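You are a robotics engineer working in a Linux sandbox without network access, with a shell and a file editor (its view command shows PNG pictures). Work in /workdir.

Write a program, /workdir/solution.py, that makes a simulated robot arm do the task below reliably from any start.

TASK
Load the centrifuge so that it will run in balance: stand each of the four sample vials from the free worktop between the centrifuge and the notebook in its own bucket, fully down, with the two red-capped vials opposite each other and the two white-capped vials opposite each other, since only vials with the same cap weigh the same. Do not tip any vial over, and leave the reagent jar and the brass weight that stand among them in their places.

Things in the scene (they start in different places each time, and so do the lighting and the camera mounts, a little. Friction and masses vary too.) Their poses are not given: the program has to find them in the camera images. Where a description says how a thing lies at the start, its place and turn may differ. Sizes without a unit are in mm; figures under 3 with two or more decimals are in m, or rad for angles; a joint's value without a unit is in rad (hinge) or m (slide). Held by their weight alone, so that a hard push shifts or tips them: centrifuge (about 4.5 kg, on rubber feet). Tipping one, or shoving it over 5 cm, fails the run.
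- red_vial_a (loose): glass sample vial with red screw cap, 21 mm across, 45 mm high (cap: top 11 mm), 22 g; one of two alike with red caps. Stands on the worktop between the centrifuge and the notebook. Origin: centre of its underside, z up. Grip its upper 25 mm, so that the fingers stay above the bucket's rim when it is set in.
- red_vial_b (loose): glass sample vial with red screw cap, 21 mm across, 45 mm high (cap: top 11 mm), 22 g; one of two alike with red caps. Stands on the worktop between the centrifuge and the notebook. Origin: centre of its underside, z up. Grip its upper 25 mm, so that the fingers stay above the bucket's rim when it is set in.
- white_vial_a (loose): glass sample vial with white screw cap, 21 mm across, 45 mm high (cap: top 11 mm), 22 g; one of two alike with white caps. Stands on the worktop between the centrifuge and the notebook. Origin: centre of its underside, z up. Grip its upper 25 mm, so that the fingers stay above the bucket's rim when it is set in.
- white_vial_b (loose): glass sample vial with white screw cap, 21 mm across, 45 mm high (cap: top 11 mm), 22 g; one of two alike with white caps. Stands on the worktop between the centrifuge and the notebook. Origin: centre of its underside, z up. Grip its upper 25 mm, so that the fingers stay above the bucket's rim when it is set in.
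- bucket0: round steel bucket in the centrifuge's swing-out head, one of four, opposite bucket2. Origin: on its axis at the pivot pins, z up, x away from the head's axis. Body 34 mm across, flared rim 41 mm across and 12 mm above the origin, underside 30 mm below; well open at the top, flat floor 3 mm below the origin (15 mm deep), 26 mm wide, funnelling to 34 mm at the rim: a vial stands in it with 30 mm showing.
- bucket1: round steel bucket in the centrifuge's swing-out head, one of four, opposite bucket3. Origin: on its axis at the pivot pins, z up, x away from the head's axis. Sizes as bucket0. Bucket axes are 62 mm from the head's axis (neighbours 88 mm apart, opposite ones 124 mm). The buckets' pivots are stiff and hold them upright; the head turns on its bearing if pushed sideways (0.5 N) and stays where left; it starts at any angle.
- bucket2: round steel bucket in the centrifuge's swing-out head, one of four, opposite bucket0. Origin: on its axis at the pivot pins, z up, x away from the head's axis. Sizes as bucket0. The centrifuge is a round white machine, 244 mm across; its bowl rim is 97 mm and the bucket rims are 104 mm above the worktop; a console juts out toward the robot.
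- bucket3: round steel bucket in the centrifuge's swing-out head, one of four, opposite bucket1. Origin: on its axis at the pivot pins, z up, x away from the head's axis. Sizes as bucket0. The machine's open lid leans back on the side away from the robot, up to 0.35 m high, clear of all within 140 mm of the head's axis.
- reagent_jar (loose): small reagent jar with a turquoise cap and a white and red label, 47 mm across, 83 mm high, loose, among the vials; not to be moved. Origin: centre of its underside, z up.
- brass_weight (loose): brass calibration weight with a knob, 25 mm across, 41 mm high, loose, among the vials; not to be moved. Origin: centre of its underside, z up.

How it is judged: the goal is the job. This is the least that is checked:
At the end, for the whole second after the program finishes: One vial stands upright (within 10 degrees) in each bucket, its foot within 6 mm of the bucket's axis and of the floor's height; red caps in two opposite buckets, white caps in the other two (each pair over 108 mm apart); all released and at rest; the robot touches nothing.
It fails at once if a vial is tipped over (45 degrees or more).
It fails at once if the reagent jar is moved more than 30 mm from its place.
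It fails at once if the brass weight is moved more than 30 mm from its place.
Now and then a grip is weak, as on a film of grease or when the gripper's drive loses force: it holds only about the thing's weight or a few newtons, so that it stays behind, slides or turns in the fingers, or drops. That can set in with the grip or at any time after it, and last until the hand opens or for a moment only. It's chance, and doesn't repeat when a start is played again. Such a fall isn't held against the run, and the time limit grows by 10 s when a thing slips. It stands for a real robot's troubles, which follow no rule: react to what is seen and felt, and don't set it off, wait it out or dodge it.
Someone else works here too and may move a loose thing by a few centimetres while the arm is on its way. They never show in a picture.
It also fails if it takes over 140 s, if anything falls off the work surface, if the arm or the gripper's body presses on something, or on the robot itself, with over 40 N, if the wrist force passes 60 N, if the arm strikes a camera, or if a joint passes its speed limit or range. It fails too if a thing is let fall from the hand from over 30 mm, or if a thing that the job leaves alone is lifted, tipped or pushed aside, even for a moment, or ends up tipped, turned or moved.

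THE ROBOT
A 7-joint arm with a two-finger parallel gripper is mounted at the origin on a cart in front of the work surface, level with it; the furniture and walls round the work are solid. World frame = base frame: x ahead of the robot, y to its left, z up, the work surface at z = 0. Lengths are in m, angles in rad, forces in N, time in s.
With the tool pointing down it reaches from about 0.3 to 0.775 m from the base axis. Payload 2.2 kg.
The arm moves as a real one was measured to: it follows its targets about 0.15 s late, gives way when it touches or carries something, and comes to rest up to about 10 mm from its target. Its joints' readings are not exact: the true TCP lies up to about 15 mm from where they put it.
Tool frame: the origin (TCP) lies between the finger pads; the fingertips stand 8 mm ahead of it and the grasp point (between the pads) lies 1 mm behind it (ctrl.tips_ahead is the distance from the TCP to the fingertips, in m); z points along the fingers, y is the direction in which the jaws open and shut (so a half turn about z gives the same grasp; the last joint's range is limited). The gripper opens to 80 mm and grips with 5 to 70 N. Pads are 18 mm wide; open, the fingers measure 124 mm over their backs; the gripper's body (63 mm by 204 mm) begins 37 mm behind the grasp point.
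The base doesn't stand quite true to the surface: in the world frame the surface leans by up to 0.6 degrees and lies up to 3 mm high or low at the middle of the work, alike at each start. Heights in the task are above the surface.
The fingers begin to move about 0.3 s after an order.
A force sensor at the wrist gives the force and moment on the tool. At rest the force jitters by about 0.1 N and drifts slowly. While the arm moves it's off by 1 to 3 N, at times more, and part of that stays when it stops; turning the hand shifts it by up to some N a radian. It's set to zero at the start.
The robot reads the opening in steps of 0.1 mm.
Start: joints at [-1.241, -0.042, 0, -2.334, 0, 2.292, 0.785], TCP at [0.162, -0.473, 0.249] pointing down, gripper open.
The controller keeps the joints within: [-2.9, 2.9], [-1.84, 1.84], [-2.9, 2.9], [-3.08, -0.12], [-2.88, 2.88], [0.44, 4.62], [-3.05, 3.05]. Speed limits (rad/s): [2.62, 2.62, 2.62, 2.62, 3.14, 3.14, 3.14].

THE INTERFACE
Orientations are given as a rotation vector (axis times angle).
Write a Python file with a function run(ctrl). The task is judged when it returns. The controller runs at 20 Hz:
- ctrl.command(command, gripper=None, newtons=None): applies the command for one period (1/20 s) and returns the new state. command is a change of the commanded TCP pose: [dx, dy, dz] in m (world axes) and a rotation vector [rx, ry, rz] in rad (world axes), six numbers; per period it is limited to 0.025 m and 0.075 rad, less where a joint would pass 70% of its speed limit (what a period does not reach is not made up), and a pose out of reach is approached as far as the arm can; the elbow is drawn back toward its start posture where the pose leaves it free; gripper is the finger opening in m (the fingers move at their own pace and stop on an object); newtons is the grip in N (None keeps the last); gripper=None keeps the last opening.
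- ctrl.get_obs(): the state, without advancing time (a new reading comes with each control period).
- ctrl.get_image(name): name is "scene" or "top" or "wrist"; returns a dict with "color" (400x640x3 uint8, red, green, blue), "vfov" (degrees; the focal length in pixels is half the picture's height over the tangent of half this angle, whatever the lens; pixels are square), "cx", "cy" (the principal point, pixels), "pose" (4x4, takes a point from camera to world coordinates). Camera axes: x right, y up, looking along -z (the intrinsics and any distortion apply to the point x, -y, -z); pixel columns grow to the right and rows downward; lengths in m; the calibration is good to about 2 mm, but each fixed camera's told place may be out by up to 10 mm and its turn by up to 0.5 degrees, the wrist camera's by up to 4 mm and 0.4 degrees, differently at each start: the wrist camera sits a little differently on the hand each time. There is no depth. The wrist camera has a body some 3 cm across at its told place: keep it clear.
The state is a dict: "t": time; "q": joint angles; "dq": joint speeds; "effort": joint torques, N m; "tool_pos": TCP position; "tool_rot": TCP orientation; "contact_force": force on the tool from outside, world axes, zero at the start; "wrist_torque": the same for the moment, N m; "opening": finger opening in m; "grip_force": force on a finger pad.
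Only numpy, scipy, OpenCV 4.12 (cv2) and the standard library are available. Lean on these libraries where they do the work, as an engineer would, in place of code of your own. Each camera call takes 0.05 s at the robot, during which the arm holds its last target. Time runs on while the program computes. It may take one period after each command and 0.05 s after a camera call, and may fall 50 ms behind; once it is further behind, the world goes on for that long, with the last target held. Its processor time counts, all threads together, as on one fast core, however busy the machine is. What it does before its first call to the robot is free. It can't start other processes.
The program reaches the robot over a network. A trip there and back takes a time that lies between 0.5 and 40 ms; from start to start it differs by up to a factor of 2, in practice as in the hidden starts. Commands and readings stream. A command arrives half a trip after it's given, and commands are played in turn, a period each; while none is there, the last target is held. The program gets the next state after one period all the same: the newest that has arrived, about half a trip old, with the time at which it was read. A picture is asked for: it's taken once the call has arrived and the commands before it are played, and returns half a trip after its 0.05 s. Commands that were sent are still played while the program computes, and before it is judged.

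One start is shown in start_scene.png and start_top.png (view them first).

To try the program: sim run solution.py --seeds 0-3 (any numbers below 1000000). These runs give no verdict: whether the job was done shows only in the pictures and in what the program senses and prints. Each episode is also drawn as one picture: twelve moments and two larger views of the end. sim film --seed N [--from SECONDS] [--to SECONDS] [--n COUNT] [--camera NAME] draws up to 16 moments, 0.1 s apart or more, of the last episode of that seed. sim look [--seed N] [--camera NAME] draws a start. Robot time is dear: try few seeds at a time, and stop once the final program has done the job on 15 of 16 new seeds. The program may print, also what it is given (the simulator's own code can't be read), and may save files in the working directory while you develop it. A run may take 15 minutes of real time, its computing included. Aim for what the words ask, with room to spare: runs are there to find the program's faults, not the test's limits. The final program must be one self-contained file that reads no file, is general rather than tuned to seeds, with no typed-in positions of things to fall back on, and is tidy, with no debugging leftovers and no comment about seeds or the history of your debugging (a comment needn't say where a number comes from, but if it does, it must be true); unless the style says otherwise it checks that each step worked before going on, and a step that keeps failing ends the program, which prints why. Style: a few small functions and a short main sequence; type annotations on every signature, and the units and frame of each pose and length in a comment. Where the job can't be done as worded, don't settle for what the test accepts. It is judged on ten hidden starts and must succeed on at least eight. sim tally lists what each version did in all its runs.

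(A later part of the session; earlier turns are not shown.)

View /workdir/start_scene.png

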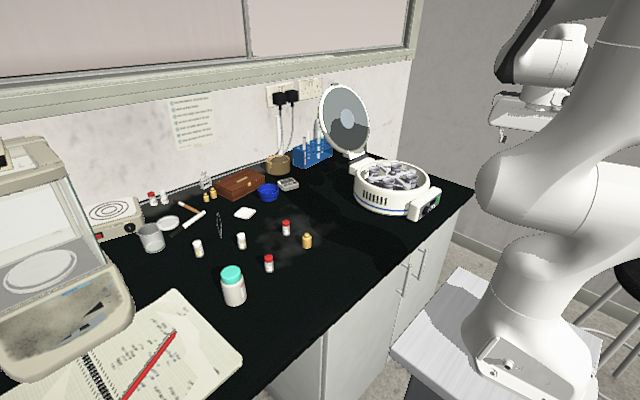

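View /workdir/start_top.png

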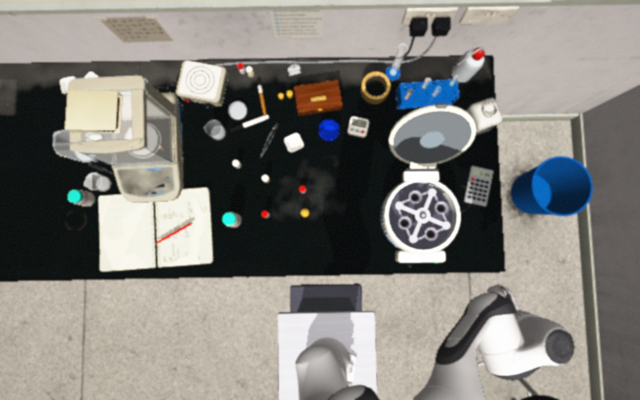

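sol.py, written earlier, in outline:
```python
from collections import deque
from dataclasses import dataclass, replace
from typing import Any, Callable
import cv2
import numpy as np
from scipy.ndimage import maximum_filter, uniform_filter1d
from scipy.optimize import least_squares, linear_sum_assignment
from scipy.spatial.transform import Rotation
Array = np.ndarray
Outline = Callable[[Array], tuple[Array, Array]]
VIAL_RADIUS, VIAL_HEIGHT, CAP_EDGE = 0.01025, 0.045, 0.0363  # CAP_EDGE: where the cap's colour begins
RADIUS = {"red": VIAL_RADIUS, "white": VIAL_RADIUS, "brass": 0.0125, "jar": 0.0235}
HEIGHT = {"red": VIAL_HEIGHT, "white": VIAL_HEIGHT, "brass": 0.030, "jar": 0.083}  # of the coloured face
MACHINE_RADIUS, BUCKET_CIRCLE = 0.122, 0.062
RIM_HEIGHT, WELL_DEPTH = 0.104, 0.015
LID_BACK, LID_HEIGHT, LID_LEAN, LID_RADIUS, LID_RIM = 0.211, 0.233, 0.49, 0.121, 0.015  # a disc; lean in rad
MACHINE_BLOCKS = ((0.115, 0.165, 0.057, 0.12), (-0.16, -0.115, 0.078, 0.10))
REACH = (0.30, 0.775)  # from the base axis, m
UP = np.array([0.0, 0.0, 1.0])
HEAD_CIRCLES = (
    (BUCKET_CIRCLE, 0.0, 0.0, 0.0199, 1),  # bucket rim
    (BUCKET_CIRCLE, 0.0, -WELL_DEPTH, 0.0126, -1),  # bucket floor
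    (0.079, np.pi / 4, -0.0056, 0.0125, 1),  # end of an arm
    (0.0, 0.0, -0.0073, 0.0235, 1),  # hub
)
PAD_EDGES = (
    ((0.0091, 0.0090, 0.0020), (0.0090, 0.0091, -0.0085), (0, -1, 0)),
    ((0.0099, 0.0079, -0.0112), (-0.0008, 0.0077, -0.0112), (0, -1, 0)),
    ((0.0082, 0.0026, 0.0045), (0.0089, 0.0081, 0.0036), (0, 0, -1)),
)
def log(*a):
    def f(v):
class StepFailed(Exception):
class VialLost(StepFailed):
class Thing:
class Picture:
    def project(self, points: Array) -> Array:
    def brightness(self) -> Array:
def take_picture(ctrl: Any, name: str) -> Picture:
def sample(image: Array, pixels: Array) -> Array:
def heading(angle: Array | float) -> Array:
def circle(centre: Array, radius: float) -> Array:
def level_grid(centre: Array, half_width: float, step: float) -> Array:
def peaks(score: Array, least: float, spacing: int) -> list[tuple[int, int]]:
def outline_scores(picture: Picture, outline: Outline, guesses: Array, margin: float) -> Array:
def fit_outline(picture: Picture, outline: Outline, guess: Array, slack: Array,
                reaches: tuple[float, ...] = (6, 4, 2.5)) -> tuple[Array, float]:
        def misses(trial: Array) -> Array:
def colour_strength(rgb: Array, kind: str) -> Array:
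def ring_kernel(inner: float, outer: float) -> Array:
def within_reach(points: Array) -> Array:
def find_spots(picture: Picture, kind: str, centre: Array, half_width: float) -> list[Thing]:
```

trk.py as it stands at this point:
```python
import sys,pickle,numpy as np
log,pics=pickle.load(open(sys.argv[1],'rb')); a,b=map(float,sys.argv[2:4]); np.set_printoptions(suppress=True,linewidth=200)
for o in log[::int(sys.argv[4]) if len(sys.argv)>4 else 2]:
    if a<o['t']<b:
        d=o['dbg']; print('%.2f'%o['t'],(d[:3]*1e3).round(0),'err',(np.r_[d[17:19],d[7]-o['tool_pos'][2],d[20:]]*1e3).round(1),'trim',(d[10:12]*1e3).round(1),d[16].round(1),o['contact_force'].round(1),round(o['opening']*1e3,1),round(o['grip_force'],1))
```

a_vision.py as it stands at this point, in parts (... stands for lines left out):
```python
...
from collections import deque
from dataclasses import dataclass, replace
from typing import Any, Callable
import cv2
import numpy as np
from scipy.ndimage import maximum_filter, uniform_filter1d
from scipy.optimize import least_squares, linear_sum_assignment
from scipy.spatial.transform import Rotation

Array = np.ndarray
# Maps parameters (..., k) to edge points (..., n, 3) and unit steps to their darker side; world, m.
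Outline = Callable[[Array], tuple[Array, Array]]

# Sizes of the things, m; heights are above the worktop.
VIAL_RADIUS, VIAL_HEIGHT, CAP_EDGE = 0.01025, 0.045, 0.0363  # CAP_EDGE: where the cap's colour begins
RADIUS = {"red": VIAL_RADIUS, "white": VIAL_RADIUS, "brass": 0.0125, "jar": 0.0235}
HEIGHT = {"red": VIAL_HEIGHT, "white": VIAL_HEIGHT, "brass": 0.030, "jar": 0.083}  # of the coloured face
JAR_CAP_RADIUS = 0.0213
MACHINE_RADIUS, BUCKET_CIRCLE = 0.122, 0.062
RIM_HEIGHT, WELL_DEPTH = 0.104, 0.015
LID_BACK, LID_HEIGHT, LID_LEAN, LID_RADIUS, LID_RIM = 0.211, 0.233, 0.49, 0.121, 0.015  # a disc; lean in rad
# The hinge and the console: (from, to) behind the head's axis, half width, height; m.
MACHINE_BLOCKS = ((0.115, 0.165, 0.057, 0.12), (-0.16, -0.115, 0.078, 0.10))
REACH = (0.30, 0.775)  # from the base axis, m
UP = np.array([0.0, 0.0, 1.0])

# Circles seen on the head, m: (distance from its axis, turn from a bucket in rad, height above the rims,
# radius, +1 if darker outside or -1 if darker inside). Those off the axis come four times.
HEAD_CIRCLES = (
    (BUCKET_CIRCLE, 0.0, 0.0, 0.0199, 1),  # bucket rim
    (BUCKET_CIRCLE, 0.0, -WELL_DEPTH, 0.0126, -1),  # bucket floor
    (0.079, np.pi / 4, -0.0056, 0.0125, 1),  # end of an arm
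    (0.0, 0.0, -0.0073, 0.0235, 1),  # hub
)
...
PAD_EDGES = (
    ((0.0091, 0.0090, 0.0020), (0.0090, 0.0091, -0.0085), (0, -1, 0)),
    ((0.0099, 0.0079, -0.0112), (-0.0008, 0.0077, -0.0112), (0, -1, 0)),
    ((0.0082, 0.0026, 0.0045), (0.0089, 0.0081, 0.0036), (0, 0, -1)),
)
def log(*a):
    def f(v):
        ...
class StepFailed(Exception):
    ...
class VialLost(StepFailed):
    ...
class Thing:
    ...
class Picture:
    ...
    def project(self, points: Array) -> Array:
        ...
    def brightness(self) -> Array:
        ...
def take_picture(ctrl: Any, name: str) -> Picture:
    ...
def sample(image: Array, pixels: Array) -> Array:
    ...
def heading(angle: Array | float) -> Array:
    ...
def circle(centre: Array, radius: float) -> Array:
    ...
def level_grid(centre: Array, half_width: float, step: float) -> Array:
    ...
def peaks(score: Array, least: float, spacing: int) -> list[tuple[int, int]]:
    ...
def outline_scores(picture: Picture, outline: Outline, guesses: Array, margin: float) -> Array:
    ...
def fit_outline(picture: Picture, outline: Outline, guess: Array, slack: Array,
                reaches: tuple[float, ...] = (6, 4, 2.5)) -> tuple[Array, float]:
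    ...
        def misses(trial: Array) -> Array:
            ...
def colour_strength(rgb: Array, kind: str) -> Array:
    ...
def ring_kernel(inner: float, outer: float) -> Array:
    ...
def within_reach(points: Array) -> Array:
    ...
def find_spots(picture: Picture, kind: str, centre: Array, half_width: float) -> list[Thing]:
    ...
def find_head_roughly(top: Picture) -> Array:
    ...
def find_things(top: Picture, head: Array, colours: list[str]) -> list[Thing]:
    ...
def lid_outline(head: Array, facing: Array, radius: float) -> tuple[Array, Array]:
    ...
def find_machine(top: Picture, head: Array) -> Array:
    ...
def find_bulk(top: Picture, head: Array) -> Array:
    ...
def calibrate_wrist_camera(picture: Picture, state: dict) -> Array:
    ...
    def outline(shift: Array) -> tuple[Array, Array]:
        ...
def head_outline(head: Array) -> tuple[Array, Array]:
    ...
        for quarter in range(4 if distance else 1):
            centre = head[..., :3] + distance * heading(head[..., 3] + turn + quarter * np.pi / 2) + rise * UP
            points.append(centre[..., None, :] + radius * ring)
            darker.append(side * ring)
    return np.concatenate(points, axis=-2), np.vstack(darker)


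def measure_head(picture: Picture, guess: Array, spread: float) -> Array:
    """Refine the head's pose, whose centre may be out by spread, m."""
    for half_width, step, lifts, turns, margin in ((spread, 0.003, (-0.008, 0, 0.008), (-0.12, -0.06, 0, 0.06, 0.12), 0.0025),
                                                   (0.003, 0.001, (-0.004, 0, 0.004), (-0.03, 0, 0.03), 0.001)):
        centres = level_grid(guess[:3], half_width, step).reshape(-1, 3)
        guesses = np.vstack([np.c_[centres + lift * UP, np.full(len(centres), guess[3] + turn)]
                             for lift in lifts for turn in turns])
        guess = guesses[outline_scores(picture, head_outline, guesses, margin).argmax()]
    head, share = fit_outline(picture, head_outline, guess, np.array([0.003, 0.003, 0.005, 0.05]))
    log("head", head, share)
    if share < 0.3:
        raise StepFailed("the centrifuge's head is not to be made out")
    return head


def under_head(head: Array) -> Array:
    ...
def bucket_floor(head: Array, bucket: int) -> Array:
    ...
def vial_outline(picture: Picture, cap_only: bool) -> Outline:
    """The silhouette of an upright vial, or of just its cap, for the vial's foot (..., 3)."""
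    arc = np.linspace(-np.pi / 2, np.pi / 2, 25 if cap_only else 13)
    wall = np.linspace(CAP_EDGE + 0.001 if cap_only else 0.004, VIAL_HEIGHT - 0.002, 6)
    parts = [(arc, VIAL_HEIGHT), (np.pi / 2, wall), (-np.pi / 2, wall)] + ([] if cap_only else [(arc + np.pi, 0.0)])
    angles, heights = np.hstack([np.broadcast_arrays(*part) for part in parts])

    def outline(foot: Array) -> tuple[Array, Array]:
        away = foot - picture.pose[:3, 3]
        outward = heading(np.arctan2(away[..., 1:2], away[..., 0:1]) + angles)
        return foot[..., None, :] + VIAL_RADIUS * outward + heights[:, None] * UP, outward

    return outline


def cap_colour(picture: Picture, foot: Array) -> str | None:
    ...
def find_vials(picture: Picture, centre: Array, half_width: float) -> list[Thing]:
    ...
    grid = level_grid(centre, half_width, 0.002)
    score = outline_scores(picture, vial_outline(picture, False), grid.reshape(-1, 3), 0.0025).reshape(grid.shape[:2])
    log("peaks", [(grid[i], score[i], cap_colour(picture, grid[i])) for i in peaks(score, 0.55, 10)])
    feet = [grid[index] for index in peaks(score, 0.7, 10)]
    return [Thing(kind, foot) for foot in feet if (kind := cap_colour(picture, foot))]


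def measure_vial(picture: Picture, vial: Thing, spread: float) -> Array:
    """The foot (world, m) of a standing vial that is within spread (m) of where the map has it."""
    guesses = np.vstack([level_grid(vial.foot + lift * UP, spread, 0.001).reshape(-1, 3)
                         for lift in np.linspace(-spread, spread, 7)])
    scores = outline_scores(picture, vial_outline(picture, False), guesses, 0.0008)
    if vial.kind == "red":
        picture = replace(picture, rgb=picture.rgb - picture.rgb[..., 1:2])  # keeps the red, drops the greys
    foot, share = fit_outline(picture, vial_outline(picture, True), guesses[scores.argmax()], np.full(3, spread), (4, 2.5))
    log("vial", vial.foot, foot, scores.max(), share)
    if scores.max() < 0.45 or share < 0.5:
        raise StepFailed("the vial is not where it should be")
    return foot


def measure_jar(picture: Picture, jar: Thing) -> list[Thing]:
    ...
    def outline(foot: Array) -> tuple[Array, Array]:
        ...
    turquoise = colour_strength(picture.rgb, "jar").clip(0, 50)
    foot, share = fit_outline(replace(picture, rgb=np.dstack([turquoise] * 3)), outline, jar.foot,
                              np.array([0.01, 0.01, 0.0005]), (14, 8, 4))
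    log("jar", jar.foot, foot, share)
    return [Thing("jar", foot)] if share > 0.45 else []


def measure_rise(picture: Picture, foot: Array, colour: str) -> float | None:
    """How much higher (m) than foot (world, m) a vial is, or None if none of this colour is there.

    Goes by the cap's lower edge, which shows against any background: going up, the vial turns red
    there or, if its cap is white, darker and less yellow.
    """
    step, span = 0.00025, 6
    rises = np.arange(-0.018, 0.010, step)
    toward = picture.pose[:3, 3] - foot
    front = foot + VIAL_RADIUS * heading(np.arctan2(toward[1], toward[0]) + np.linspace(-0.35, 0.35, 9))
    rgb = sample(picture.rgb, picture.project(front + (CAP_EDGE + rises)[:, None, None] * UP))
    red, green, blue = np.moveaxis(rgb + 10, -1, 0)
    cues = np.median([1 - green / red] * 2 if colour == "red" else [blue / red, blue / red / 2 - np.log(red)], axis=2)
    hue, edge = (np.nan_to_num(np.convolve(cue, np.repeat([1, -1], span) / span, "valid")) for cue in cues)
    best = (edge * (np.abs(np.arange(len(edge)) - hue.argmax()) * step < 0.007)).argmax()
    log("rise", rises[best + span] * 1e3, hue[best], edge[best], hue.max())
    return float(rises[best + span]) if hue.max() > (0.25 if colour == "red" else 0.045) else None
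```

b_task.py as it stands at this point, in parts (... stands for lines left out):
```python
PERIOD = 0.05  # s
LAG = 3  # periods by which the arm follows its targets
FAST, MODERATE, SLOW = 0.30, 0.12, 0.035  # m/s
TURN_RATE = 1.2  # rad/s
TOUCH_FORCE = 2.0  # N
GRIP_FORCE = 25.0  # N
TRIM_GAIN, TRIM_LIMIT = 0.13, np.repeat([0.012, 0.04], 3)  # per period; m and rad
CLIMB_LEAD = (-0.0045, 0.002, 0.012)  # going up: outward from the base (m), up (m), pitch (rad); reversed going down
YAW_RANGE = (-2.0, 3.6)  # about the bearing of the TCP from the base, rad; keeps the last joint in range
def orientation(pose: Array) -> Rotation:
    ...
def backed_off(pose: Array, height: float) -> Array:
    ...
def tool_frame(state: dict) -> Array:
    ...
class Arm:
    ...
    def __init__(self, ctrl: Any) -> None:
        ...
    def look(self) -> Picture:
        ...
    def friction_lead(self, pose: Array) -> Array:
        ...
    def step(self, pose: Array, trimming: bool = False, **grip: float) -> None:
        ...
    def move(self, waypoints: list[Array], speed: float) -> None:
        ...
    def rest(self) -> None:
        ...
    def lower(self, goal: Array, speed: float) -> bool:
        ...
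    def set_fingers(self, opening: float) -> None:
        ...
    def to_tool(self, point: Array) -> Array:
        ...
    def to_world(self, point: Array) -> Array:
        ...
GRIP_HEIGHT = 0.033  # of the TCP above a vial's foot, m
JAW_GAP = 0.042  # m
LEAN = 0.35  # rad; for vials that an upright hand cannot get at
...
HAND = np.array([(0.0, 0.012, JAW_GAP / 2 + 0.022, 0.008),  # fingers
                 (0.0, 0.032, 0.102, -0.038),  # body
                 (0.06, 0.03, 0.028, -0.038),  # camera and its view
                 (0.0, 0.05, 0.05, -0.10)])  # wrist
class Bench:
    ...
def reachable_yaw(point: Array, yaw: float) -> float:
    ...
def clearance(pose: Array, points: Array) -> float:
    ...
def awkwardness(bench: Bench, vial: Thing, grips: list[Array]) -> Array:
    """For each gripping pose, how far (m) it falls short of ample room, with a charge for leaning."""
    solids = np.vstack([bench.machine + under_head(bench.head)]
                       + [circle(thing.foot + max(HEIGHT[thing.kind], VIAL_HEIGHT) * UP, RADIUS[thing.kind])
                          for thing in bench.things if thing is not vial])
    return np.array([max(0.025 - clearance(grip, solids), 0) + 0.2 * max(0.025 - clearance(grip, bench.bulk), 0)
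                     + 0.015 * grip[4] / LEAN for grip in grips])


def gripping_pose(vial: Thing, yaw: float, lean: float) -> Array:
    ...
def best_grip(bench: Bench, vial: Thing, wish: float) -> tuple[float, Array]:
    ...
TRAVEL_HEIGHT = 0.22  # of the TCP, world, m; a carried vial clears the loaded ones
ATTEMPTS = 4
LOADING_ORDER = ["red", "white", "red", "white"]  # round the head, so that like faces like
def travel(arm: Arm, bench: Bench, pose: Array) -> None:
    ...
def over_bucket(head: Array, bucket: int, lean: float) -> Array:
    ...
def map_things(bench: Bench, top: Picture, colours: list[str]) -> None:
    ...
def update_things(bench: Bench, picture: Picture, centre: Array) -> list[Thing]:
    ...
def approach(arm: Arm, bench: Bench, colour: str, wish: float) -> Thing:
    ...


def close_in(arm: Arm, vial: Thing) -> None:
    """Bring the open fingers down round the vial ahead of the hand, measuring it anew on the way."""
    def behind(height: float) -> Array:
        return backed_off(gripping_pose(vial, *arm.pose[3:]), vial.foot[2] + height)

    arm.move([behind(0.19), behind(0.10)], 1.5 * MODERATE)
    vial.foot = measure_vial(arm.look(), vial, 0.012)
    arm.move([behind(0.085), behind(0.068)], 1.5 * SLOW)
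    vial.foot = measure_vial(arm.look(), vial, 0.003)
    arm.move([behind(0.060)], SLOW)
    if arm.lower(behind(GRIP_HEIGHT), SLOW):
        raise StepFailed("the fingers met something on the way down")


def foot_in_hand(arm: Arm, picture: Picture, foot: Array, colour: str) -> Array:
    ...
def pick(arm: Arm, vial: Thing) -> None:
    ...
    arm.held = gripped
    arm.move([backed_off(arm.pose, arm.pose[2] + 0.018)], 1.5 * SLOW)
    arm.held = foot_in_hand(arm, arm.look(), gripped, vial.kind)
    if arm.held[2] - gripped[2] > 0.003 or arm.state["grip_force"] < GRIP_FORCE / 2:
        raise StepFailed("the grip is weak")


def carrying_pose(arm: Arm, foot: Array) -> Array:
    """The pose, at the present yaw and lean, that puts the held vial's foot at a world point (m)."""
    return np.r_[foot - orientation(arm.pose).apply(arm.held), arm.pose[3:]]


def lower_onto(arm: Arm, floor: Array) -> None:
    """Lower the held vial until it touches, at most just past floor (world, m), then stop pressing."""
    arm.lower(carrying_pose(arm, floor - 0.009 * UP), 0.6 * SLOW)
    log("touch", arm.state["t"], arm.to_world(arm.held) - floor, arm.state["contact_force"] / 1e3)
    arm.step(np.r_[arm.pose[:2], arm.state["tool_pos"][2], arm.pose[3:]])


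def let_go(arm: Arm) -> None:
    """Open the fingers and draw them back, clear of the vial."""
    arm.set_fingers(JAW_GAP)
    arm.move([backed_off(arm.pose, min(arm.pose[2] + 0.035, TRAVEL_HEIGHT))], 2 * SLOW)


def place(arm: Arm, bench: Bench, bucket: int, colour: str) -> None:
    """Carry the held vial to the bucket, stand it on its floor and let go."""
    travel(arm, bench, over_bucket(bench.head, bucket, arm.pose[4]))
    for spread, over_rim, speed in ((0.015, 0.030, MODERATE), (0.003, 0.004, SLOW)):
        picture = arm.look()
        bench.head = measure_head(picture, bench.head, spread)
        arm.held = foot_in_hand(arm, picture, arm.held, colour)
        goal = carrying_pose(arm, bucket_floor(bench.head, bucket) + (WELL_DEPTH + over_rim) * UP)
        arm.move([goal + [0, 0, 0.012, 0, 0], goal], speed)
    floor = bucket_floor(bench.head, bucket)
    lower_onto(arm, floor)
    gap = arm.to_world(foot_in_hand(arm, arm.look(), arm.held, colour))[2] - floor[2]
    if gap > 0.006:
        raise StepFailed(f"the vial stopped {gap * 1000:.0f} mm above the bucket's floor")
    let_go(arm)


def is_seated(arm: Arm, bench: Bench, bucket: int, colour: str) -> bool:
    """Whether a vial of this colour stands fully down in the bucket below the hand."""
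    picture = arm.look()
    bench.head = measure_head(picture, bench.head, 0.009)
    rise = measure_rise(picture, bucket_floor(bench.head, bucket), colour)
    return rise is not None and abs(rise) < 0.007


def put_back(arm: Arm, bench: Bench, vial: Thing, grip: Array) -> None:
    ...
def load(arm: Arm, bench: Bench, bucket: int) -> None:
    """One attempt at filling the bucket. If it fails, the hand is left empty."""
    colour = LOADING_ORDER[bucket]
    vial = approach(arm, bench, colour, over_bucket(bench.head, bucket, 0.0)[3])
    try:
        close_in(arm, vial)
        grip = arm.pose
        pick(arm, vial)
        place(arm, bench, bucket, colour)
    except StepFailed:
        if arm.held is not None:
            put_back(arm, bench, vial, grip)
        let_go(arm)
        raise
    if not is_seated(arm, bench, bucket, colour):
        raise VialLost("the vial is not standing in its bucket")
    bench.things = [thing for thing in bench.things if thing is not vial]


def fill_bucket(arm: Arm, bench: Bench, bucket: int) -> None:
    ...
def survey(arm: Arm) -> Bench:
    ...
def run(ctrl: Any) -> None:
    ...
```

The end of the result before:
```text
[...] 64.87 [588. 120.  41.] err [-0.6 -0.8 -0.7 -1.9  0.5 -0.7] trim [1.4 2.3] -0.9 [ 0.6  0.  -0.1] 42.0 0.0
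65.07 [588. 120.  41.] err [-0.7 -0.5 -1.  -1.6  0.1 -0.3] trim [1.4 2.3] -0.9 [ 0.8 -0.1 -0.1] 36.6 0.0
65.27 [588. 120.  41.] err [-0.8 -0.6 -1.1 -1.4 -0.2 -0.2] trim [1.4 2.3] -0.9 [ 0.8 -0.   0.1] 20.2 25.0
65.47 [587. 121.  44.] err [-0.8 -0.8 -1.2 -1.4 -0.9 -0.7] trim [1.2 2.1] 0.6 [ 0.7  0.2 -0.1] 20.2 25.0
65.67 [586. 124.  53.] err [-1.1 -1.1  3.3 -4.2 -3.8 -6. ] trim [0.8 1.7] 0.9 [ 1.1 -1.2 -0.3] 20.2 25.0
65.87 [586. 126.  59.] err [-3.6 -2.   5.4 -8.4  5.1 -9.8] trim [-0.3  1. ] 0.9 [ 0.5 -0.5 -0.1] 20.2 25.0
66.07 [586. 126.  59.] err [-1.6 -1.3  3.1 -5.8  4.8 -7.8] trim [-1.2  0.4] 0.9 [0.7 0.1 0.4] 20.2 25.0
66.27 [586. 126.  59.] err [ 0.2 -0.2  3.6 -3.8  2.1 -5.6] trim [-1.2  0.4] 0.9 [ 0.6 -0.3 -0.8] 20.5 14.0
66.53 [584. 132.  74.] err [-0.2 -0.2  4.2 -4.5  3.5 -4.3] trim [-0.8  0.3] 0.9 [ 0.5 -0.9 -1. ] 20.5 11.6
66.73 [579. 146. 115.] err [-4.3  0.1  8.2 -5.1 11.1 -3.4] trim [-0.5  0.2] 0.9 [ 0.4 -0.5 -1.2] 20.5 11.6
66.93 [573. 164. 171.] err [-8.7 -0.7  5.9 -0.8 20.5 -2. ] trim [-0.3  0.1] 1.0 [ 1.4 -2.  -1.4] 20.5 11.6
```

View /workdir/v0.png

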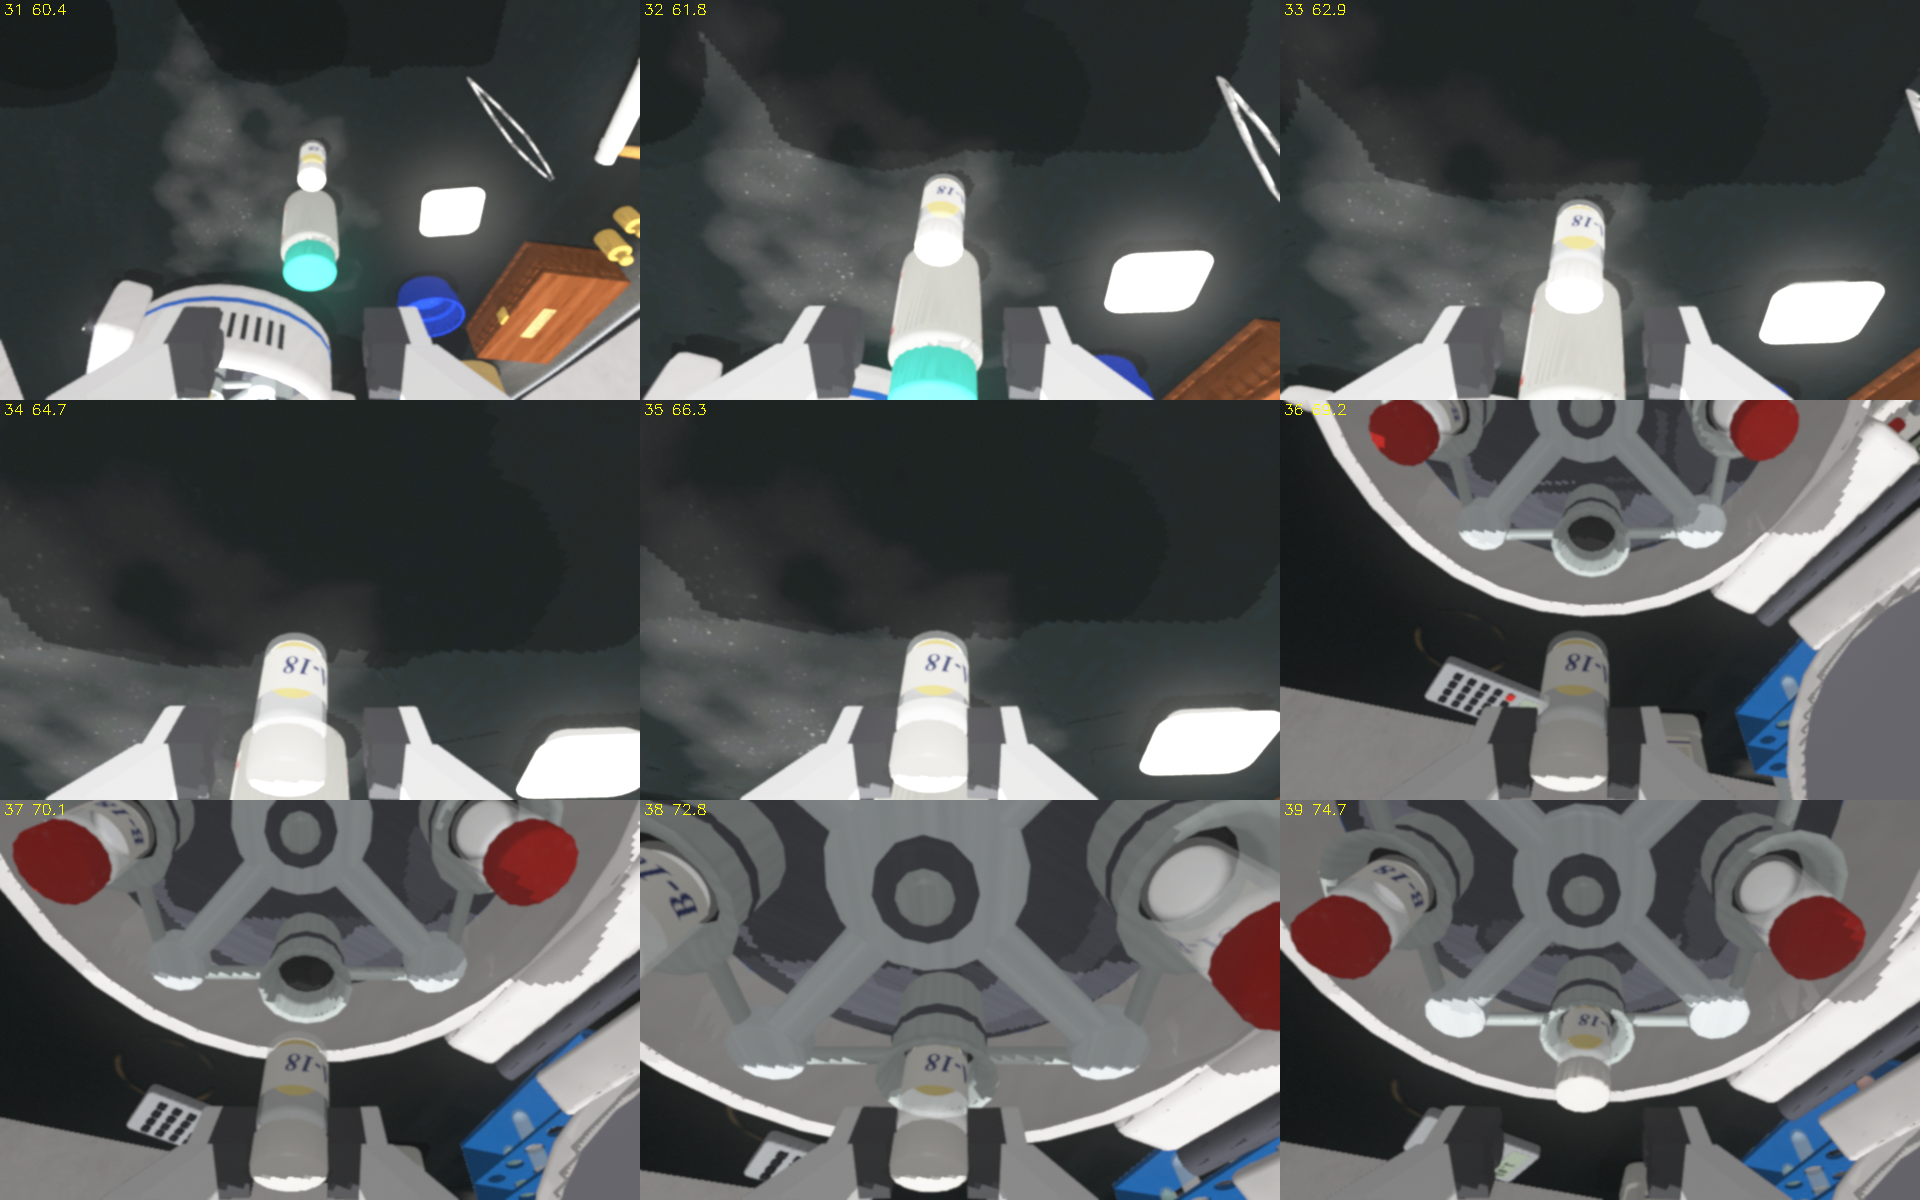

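```bash
cd /workdir; python3 - <<'E'
s=open('a_vision.py').read()
s=s[:s.index('def measure_rise')]+'''def unroll(picture: Picture, foot: Array, below: float = 0.0) -> Array:
    """Redness or yellowness over the near side of a vial at foot (world, m), from `below` m under it upward.

    Unlike the silhouette, this pattern shows against any background.
    """
    toward = picture.pose[:3, 3] - foot
    front = foot + VIAL_RADIUS * heading(np.arctan2(toward[1], toward[0]) + np.linspace(-0.6, 0.6, 15))
    heights = np.arange(0.005 - below, VIAL_HEIGHT - 0.002, UNROLL_STEP)
    rgb = sample(picture.rgb, picture.project(front + heights[:, None, None] * UP)) + 10
    return np.nan_to_num(1 - rgb[..., 2] / rgb[..., 0])


def measure_slide(picture: Picture, foot: Array, pattern: Array) -> float:
    """How far (m) a vial that unrolled to pattern is seen to have slid down from foot (world, m)."""
    most = 0.016
    match = cv2.matchTemplate(unroll(picture, foot, most), pattern, cv2.TM_CCOEFF_NORMED).ravel()
    log("slide", (most - match.argmax() * UNROLL_STEP) * 1e3, match.max())
    return most - match.argmax() * UNROLL_STEP if match.max() > 0.6 else 0.0


def shows_vial(picture: Picture, foot: Array, colour: str) -> bool:
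    """Whether a vial of this colour stands at foot (world, m). The white-capped ones hold a yellow sample."""
    pattern = unroll(picture, foot)
    log("shows", cap_colour(picture, foot), np.percentile(pattern, 97) - np.percentile(pattern, 20))
    return cap_colour(picture, foot) == colour and np.percentile(pattern, 97) - np.percentile(pattern, 20) > 0.1
'''
s=s.replace("UP = np.array([0.0, 0.0, 1.0])","UP = np.array([0.0, 0.0, 1.0])\nUNROLL_STEP = 0.0005  # m")
s=s.replace("VIAL_RADIUS, VIAL_HEIGHT, CAP_EDGE = 0.01025, 0.045, 0.0363  # CAP_EDGE: where the cap's colour begins","VIAL_RADIUS, VIAL_HEIGHT = 0.01025, 0.045").replace("CAP_EDGE + 0.001","VIAL_HEIGHT - 0.008")
s=s.replace('''    if scores.max() < 0.45 or share < 0.5:
        raise StepFailed("the vial is not where it should be")
    return foot
''','''    if scores.max() < 0.4:
        raise StepFailed("the vial is not where it should be")
    return foot if share > 0.7 else None
''').replace('''spread: float) -> Array:
    """The foot (world, m) of a standing vial that is within spread (m) of where the map has it."""''','''spread: float) -> Array | None:
    """The foot (world, m) of a vial within spread (m) of its place on the map; None if its cap is indistinct."""''')
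open('a_vision.py','w').write(s)

s=open('b_task.py').read()
s=s.replace("0.015 * grip[4] / LEAN","0.021 * grip[4] / LEAN")
a=s.index("    arm.move([behind(0.19)"); b=s.index("def carrying_pose")
s=s[:a]+'''    spread = 0.012
    for heights, speed in (((0.19, 0.10), 1.5 * MODERATE), ((0.085, 0.068), 1.5 * SLOW)):
        arm.move([behind(height) for height in heights], speed)
        if (foot := measure_vial(arm.look(), vial, spread)) is not None:
            vial.foot, spread = foot, 0.003
    arm.move([behind(0.060)], SLOW)
    if arm.lower(behind(GRIP_HEIGHT), SLOW):
        raise StepFailed("the fingers met something on the way down")


def pick(arm: Arm, vial: Thing) -> Array:
    """Grip the vial between the open fingers, lift it and check that the grip holds. Returns it unrolled."""
    picture = arm.look()
    log("before grip", arm.to_tool(vial.foot), outline_scores(picture, vial_outline(picture, False), vial.foot[None], 0.003)[0])
    if outline_scores(picture, vial_outline(picture, False), vial.foot[None], 0.003)[0] < 0.35:
        raise StepFailed("the vial is not between the fingers")
    pattern, held = unroll(picture, vial.foot), arm.to_tool(vial.foot) * [1, 0, 1]
    arm.set_fingers(0.0)
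    log("gripped", arm.state["t"], arm.state["opening"], arm.state["grip_force"], arm.state["contact_force"] / 1e3)
    if abs(arm.state["opening"] - 2 * VIAL_RADIUS) > 0.003:
        raise StepFailed("the fingers did not close on the vial")
    arm.held = held
    arm.move([backed_off(arm.pose, arm.pose[2] + 0.018)], 1.5 * SLOW)
    if track_slide(arm, arm.look(), pattern) or arm.state["grip_force"] < GRIP_FORCE / 4:
        raise StepFailed("the grip is weak")
    return pattern


def track_slide(arm: Arm, picture: Picture, pattern: Array) -> bool:
    """Whether the held vial has slid down in the fingers; if so, note where it is now."""
    foot = arm.to_world(arm.held)
    slide = measure_slide(picture, foot, pattern)
    if slide > 0.003:
        arm.held = arm.to_tool(foot - slide * UP)
    return slide > 0.003


'''+s[b:]
s=s.replace('''    """Lower the held vial until it touches, at most just past floor (world, m), then stop pressing."""
    arm.lower(carrying_pose(arm, floor - 0.009 * UP), 0.6 * SLOW)''','''    """Lower the held vial onto floor (world, m) until it touches, then stop pressing."""
    goal = carrying_pose(arm, floor)
    goal[2] = floor[2] + GRIP_HEIGHT - 0.008  # any lower and the fingertips would meet a bucket's rim
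    arm.lower(goal, 0.6 * SLOW)''')
s=s.replace("bucket: int, colour: str) -> None:\n    \"\"\"Carry the held vial to","bucket: int, pattern: Array) -> None:\n    \"\"\"Carry the held vial to")
s=s.replace("arm.held = foot_in_hand(arm, picture, arm.held, colour)","track_slide(arm, picture, pattern)")
s=s.replace('''    gap = arm.to_world(foot_in_hand(arm, arm.look(), arm.held, colour))[2] - floor[2]
    if gap > 0.006:''','''    track_slide(arm, arm.look(), pattern)
    gap = arm.to_world(arm.held)[2] - floor[2]
    if gap > 0.008:''')
s=s.replace('''    rise = measure_rise(picture, bucket_floor(bench.head, bucket), colour)
    return rise is not None and abs(rise) < 0.007''','''    return shows_vial(picture, bucket_floor(bench.head, bucket), colour)''')
s=s.replace("        pick(arm, vial)\n        place(arm, bench, bucket, colour)","        place(arm, bench, bucket, pick(arm, vial))")
open('b_task.py','w').write(s)
E
cat a_vision.py b_task.py > sol.py
cat > t10.py <<'E'
from sol import *
import sol,lib,pickle
def P(im): return Picture(im['color'].astype('f4'),lib.K(im)[0],np.array([im['cx'],im['cy']]),im['pose'])
lg=sol.log
for f in ('13943225','14143143','14105271'):
    log_,pics=pickle.load(open(f'd/r{f}.pkl','rb'));print(f)
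    c=calibrate_wrist_camera(P(pics[0][2]),pics[0][1]); M=np.linalg.inv(pics[0][2]['pose'])@tool_frame(pics[0][1])
    def PC(im):
        p=P(im);q=p.pose.copy();q[:3,3]+=q[:3,:3]@c;return replace(p,pose=q)
    sol.log=lambda *a:0
    h=measure_head(PC(pics[2][2]),find_head_roughly(P(pics[1][2])),.027); k=-1
    for i in range(3,len(pics)-1):
        F=pics[i][2]['pose']@M;pic=PC(pics[i][2])
        if pics[i][1]['opening']>.03 and pics[i+1][1]['opening']<.03:
            sol.log=lambda *a:0
            G=pics[i-1][2]['pose']@M; g=F[:3,3]-.033*UP; col=cap_colour(PC(pics[i-1][2]),g)
            ft=measure_vial(PC(pics[i-1][2]),Thing(col,g),.004); ft=g if ft is None else ft
            pat=unroll(pic,ft);held=(np.linalg.inv(F)@np.r_[ft,1])*[1,0,1,1];print(' grip',i,col)
        elif pics[i][1]['opening']<.03:
            sol.log=lambda *a:print('%.1f/%.2f'%a[1:],end='  ')
            measure_slide(pic,(F@held)[:3],pat);measure_slide(pic,(F@held)[:3]+.008*UP,pat);print('|',end=' ')
            if pics[i-1][1]['opening']<.03 and pics[i-2][1]['opening']>.03 and F[2,3]>.2:
                k+=1;sol.log=lambda *a:0;h=measure_head(pic,h,.015);sol.log=lambda *a:print('empty',a[1],round(a[2],2),end=' ');shows_vial(pic,bucket_floor(h,k),'white')
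        elif pics[i-1][1]['opening']<.03 and F[2,3]>.14 and F[1,3]<-.08:
            sol.log=lambda *a:0;h=measure_head(pic,h,.009);sol.log=lg;shows_vial(pic,bucket_floor(h,k),col)
E
python3 t10.py;  python3 trk.py d/r13943225.pkl 66 73.5 6
```

```text
13943225
 grip 6 red
1.0/1.00  9.0/1.00  | 1.5/1.00  9.5/1.00  | empty white 0.03 0.0/1.00  8.0/1.00  | 1.0/1.00  9.0/1.00  | shows red 0.615
 grip 15 white
0.0/0.98  8.0/0.98  | 0.0/0.95  7.5/0.97  | empty white 0.04 0.0/0.95  7.5/0.97  | 0.0/0.96  8.0/0.96  | shows white 0.336
 grip 25 red
0.0/0.97  8.0/0.97  | 1.0/0.98  9.0/0.98  | empty white 0.03 1.0/0.98  9.0/0.98  | 0.0/0.96  7.5/0.97  | shows red 0.631
 grip 34 white
1.0/0.92  9.0/0.92  | 1.0/0.89  9.0/0.89  | empty white 0.03 1.0/0.89  9.0/0.89  | 1.0/0.71  9.0/0.71  | 14143143
 grip 6 red
13.5/0.46  3.5/0.97  | 0.0/0.67  5.0/0.97  | empty white 0.04 0.0/0.65  4.5/0.99  | 0.0/0.65  5.0/0.97  | shows red 0.758
 grip 15 white
0.0/0.80  6.0/0.99  | 0.0/0.51  4.5/0.92  | empty white 0.03 0.0/0.82  6.5/0.92  | 0.0/0.71  5.5/0.91  | shows white 0.42
 grip 24 red
0.0/1.00  8.0/1.00  | 0.5/1.00  8.5/1.00  | empty white 0.04 0.5/1.00  8.5/1.00  | 0.5/1.00  8.5/1.00  | shows red 0.786
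 grip 33 white
1.0/0.99  9.0/0.99  | 0.0/0.91  7.5/0.91  | empty white 0.04 0.0/0.74  6.0/0.91  | 0.0/0.92  8.0/0.92  | 14105271
 grip 6 red
0.0/0.98  8.0/0.98  | 0.0/0.90  6.5/0.99  | empty white 0.04 0.0/0.97  7.0/0.99  | 0.0/0.94  6.5/0.99  | shows red 0.747
 grip 16 white
0.0/0.91  7.0/0.96  |  grip 21 white
0.0/0.84  6.0/0.96  | 0.0/0.67  5.0/0.91  | empty white 0.05 0.0/0.72  5.0/0.90  | 0.0/0.69  5.0/0.90  | shows white 0.392
 grip 30 red
0.0/0.81  5.5/0.99  | 0.0/0.98  7.5/0.99  | empty white 0.04 0.0/0.94  6.5/0.99  | 0.0/0.90  6.0/0.99  | shows red 0.793
 grip 39 white
0.0/0.83  6.0/0.99  | 0.0/0.70  5.0/0.92  | empty white 0.04 0.0/0.63  4.5/0.90  | 0.0/0.75  5.5/0.93  | 66.07 [586. 126.  59.] err [-1.6 -1.3  3.1 -5.8  4.8 -7.8] trim [-1.2  0.4] 0.9 [0.7 0.1 0.4] 20.2 25.0
66.43 [585. 128.  63.] err [ 0.2 -0.1  3.5 -3.6  2.3 -4.6] trim [-1.   0.4] 0.9 [ 0.5  0.2 -0.4] 20.5 11.6
66.73 [579. 146. 115.] err [-4.3  0.1  8.2 -5.1 11.1 -3.4] trim [-0.5  0.2] 0.9 [ 0.4 -0.5 -1.2] 20.5 11.6
67.03 [570. 165. 192.] err [-8.1 -1.   2.8  0.3 22.7 -1.1] trim [-0.3  0.1] 1.0 [ 0.2  0.5 -0.2] 20.5 11.6
67.33 [567. 114. 220.] err [-5.  -3.2 -2.5  6.6 17.2  8. ] trim [-0.1  0.1] 0.0 [0.3 1.9 0.7] 20.5 11.6
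67.63 [567.  24. 220.] err [ -5.2   4.2   3.9  12.8 -19.8  40.6] trim [-0.1  0. ] 0.0 [ 1.3 -1.2  0.6] 20.5 11.6
67.93 [568. -66. 220.] err [ -3.2   4.6   3.8   4.6 -21.4  44.2] trim [-0.  0.] 0.0 [ 0.3 -0.8 -0.7] 20.5 11.6
68.23 [ 568. -156.  220.] err [  0.7   4.9   1.4   6.2 -17.   39.3] trim [-0.  0.] 0.0 [-2.   0.7  1.7] 20.5 11.6
68.53 [ 579. -224.  220.] err [11.1  2.2 -3.9  7.2 -8.8 29.1] trim [-0.  0.] 0.0 [ 0.4 -1.4 -1.7] 20.5 11.6
68.83 [ 591. -236.  220.] err [ 9.5 -0.1 -2.5  7.2 -5.7 18.9] trim [-0.  0.] 0.0 [-0.5  0.5 -0.5] 20.5 11.6
69.13 [ 591. -236.  220.] err [ 3.8 -1.9  0.4  6.7 -3.3 11.6] trim [-0.  0.] 0.0 [ 0.6  0.2 -0.1] 20.5 11.6
69.60 [ 590. -234.  197.] err [ 3.4 -1.1 -1.2  2.6 -5.8 11.1] trim [-0.  0.] -1.0 [0.7 0.7 0.6] 20.5 11.6
69.90 [ 590. -234.  187.] err [  1.3   0.    3.6   1.2 -15.1  -1.4] trim [-0.  0.] -1.0 [ 0.9  0.5 -1.3] 20.5 11.6
70.31 [ 590. -234.  183.] err [-0.6  0.6  3.3 -0.  -9.2 -2.2] trim [-0.2  0.3] -1.0 [ 0.7  0.1 -0.2] 20.5 11.6
70.61 [ 590. -234.  173.] err [-0.1 -0.2 -0.3 -4.4 -6.3  2.5] trim [-0.7  0.5] -1.0 [ 1.2  0.1 -0.3] 20.5 11.6
70.91 [ 590. -234.  163.] err [ 0.1 -0.2  1.1 -3.8 -1.2  3.2] trim [-0.6  0.2] -1.0 [ 0.6 -0.1 -0.3] 20.5 11.6
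71.21 [ 590. -234.  158.] err [-0.3  0.1  1.4  0.4  1.2  1.2] trim [-0.6  0.2] -1.0 [ 0.6  0.3 -0.1] 20.5 11.6
71.51 [ 590. -234.  152.] err [-0.   0.1  0.1  1.1  0.5  0.3] trim [-0.9  0.3] -1.0 [0.4 0.5 0. ] 20.5 11.6
71.81 [ 590. -234.  146.] err [ 0.2 -0.   0.6  0.6 -0.2 -0.1] trim [-0.8  0.3] -1.0 [ 0.6 -0.1  0.1] 20.5 11.6
72.11 [ 590. -234.  140.] err [ 0.3 -0.1  0.5  0.3 -0.  -0.1] trim [-0.6  0.3] -1.0 [0.4 0.2 0.3] 20.5 11.6
72.41 [ 590. -234.  133.] err [ 0.5 -0.2  0.5 -0.   0.2 -0.1] trim [-0.3  0.2] -1.0 [ 0.6  0.2 -0.3] 20.5 11.6
72.71 [ 590. -234.  135.] err [ 0.7 -0.3  2.4 -0.4 -0.3 -0.1] trim [-0.2  0.1] -0.5 [ 0.8 -0.2  0.1] 20.5 11.6
73.07 [ 590. -234.  135.] err [ 0.6 -0.3  2.4 -0.4 -0.3 -0.1] trim [-0.2  0.1] -0.5 [ 0.6  0.1 -0.3] 20.5 11.6
73.37 [ 590. -234.  135.] err [ 0.6 -0.3  2.4 -0.4 -0.3 -0.1] trim [-0.2  0.1] -0.5 [ 0.5 -0.1 -0.2] 41.1 0.0
```

```bash
cd /workdir; python3 - <<'E'
s=open('a_vision.py').read()
s=s.replace("below: float = 0.0) -> Array:","below: float = 0.0, above: float = 0.0) -> Array:").replace("(world, m), from `below` m under it upward.","(world, m), extended below and above (m).").replace("VIAL_HEIGHT - 0.002, UNROLL_STEP","VIAL_HEIGHT - 0.002 + above, UNROLL_STEP").replace("unroll(picture, foot, most)","unroll(picture, foot, most, 0.005)")
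open('a_vision.py','w').write(s)
E
cat > brief.sh <<'E'
grep -E "^seed|peaks \(|bucket|Stopped|All four|END|touch|Error|File|approach" $1 | grep -v drawn | sed -E 's/approach ([0-9.]+) \[.*, ([-0-9.]+)\] \[.*\] ([0-9.]+) \[.*/app \1 lean \2 cost \3/; s/\(forces smoothed[^)]*\)//' | awk '/ app /{printf "%s;",$0;next}{print}'
E
cat a_vision.py b_task.py c_rec.py > dev.py; sim run dev.py --seeds 20-27 > o1.txt; sh brief.sh o1.txt
```

```text
seed 20: ran (48.43 s, 1.5 s of it while the program computed)
  peaks : {'wrist_N': 11.67, 'joint_speed': 0.46}; upsets: ['red_vial_a was moved 26 mm at 7.6 s']
    app 5.675 lean 0.0 cost 0.0;    touch 17.142 [0.7, 0.1, -0.3] [-0.0, 0.2, 3.4]
    app 23.125 lean 0.0 cost 3.997;    bucket 1, at 29 s: the vial has slipped out of the fingers
    app 31.658 lean 0.0 cost 0.0;    bucket 1, at 37 s: the fingers met something on the way down
    app 39.633 lean 0.0 cost 0.0;    bucket 1, at 42 s: the vial is not where it should be
    app 44.383 lean 0.0 cost 0.0;    bucket 1, at 47 s: the vial is not where it should be
    Stopped: bucket 1 could not be loaded in 4 attempts
    END 47.1 d/r14128975.pkl
seed 21: ran (77.77 s, 1.75 s of it while the program computed)
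  peaks : {'wrist_N': 6.49, 'joint_speed': 0.54}
    app 5.2 lean 0.0 cost 0.0;    touch 17.433 [0.7, 0.7, -3.5] [-0.3, -0.3, 1.0]
    app 25.508 lean 0.0 cost 0.0;    touch 39.242 [0.9, -0.2, 1.3] [-0.1, 0.1, 3.9]
    app 44.842 lean 0.0 cost 0.0;    touch 56.942 [1.3, -0.3, 2.5] [-1.0, 0.0, 5.4]
    app 61.933 lean 0.0 cost 13.157;    touch 74.225 [1.0, 0.3, 4.8] [-0.9, -0.3, 3.4]
    All four vials are seated.
    END 76.2 d/r14235096.pkl
seed 22: ran (70.79 s, 1.87 s of it while the program computed)
  peaks : {'wrist_N': 5.07, 'joint_speed': 0.56}
    app 6.175 lean 0.0 cost 8.31;    touch 18.517 [0.6, -0.3, -0.0] [-0.5, -0.0, 4.0]
    app 23.033 lean 0.0 cost 0.0;    touch 34.358 [1.2, 0.2, 0.8] [-0.2, -0.1, 3.1]
    app 38.967 lean 0.0 cost 9.129;    touch 50.933 [0.9, 0.3, 2.6] [0.2, 0.9, 3.2]
    app 55.317 lean 0.0 cost 0.0;    touch 67.317 [0.5, -0.2, 0.8] [-0.1, 0.5, 3.5]
    All four vials are seated.
    END 69.3 d/r14210356.pkl
seed 23: ran (73.19 s, 1.87 s of it while the program computed)
  peaks : {'wrist_N': 5.56, 'joint_speed': 0.48}; upsets: ['red_vial_a was moved 27 mm at 4.0 s']
    app 5.708 lean 0.0 cost 0.0;    touch 17.117 [0.8, 0.6, 1.6] [-0.9, -0.4, 3.2]
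    app 21.525 lean 0.0 cost 1.615;    touch 33.075 [1.1, 0.1, 2.4] [-0.6, 0.1, 3.7]
    app 38.4 lean 0.0 cost 1.437;    touch 50.858 [0.8, 0.6, -3.3] [-1.3, -0.0, 0.8]
    app 57.192 lean 0.0 cost 2.152;    touch 69.55 [0.6, -0.3, 1.6] [-1.6, -0.5, 3.2]
    All four vials are seated.
    END 71.6 d/r14129812.pkl
seed 24: ran (80.13 s, 2.53 s of it while the program computed)
  peaks : {'wrist_N': 5.02, 'joint_speed': 0.35}; upsets: ['red_vial_a was moved 35 mm at 5.9 s']
    app 6.992 lean 0.0 cost 0.0;    touch 22.925 [0.5, -0.2, 1.1] [-0.2, 0.6, 3.0]
    app 29.2 lean 0.0 cost 0.194;    touch 41.833 [0.5, -0.4, 0.1] [-0.4, 0.5, 3.0]
    app 46.292 lean 0.0 cost 0.0;    touch 58.375 [0.6, -0.6, 0.6] [-0.2, 0.4, 2.9]
    app 62.983 lean 0.0 cost 0.0;    app 64.492 lean 0.0 cost 0.0;    touch 76.533 [0.4, -0.3, 1.0] [0.0, 0.3, 3.2]
    All four vials are seated.
    END 78.6 d/r13904298.pkl
seed 25: ran (69.93 s, 2.35 s of it while the program computed)
  peaks : {'wrist_N': 12.23, 'joint_speed': 0.43}
    app 6.542 lean 0.0 cost 0.0;    touch 18.867 [0.6, 0.3, 3.5] [-0.5, 0.5, 3.1]
    app 26.558 lean 0.0 cost 0.412;    touch 38.317 [0.8, 0.5, -0.1] [-0.8, 0.4, 3.6]
    app 42.617 lean 0.0 cost 0.0;    bucket 2, at 49 s: the vial has slipped out of the fingers
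    app 50.092 lean 0.0 cost 0.0;    bucket 2, at 56 s: the fingers met something on the way down
    bucket 2, at 57 s: the red vial is not where it was
    bucket 2, at 64 s: the red vial is not where it was
    Stopped: bucket 2 could not be loaded in 4 attempts
    END 68.4 d/r14033258.pkl
seed 26: ran (73.26 s, 2.08 s of it while the program computed)
  peaks : {'wrist_N': 5.75, 'joint_speed': 0.55}
    app 5.858 lean 0.0 cost 0.0;    touch 18.333 [1.1, 0.5, 0.5] [-0.5, -0.1, 2.8]
    app 23.733 lean 0.0 cost 0.0;    touch 35.375 [0.9, -0.1, 0.5] [-0.6, 0.1, 3.3]
    app 40.117 lean 0.0 cost 0.0;    touch 52.667 [1.2, -0.1, 1.3] [-0.7, 0.3, 3.6]
    app 58.075 lean 0.0 cost 21.461;    touch 69.792 [1.0, -0.2, -1.6] [-0.2, 0.3, 4.7]
    All four vials are seated.
    END 71.8 d/r14034422.pkl
seed 27: ran (83.76 s, 2.51 s of it while the program computed)
  peaks : {'wrist_N': 11.92, 'joint_speed': 0.51}; upsets: ['red_vial_a was moved 32 mm at 4.7 s']
    app 5.792 lean 0.0 cost 5.455;    touch 18.308 [1.1, 0.2, 0.2] [-0.8, -0.1, 3.0]
    app 23.533 lean 0.0 cost 0.0;    touch 36.1 [0.9, -0.4, 0.5] [-0.7, 0.7, 4.7]
    app 40.85 lean 0.0 cost 0.0;    touch 53.075 [1.4, -0.1, 1.1] [-1.1, 0.5, 3.4]
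    app 57.292 lean 0.0 cost 0.0;    bucket 3, at 63 s: the vial has slipped out of the fingers
    app 65.017 lean 0.0 cost 0.0;    bucket 3, at 70 s: the fingers met something on the way down
    bucket 3, at 72 s: the white vial is not where it was
    bucket 3, at 79 s: the white vial is not where it was
    Stopped: bucket 3 could not be loaded in 4 attempts
    END 82.2 d/r14214772.pkl
```

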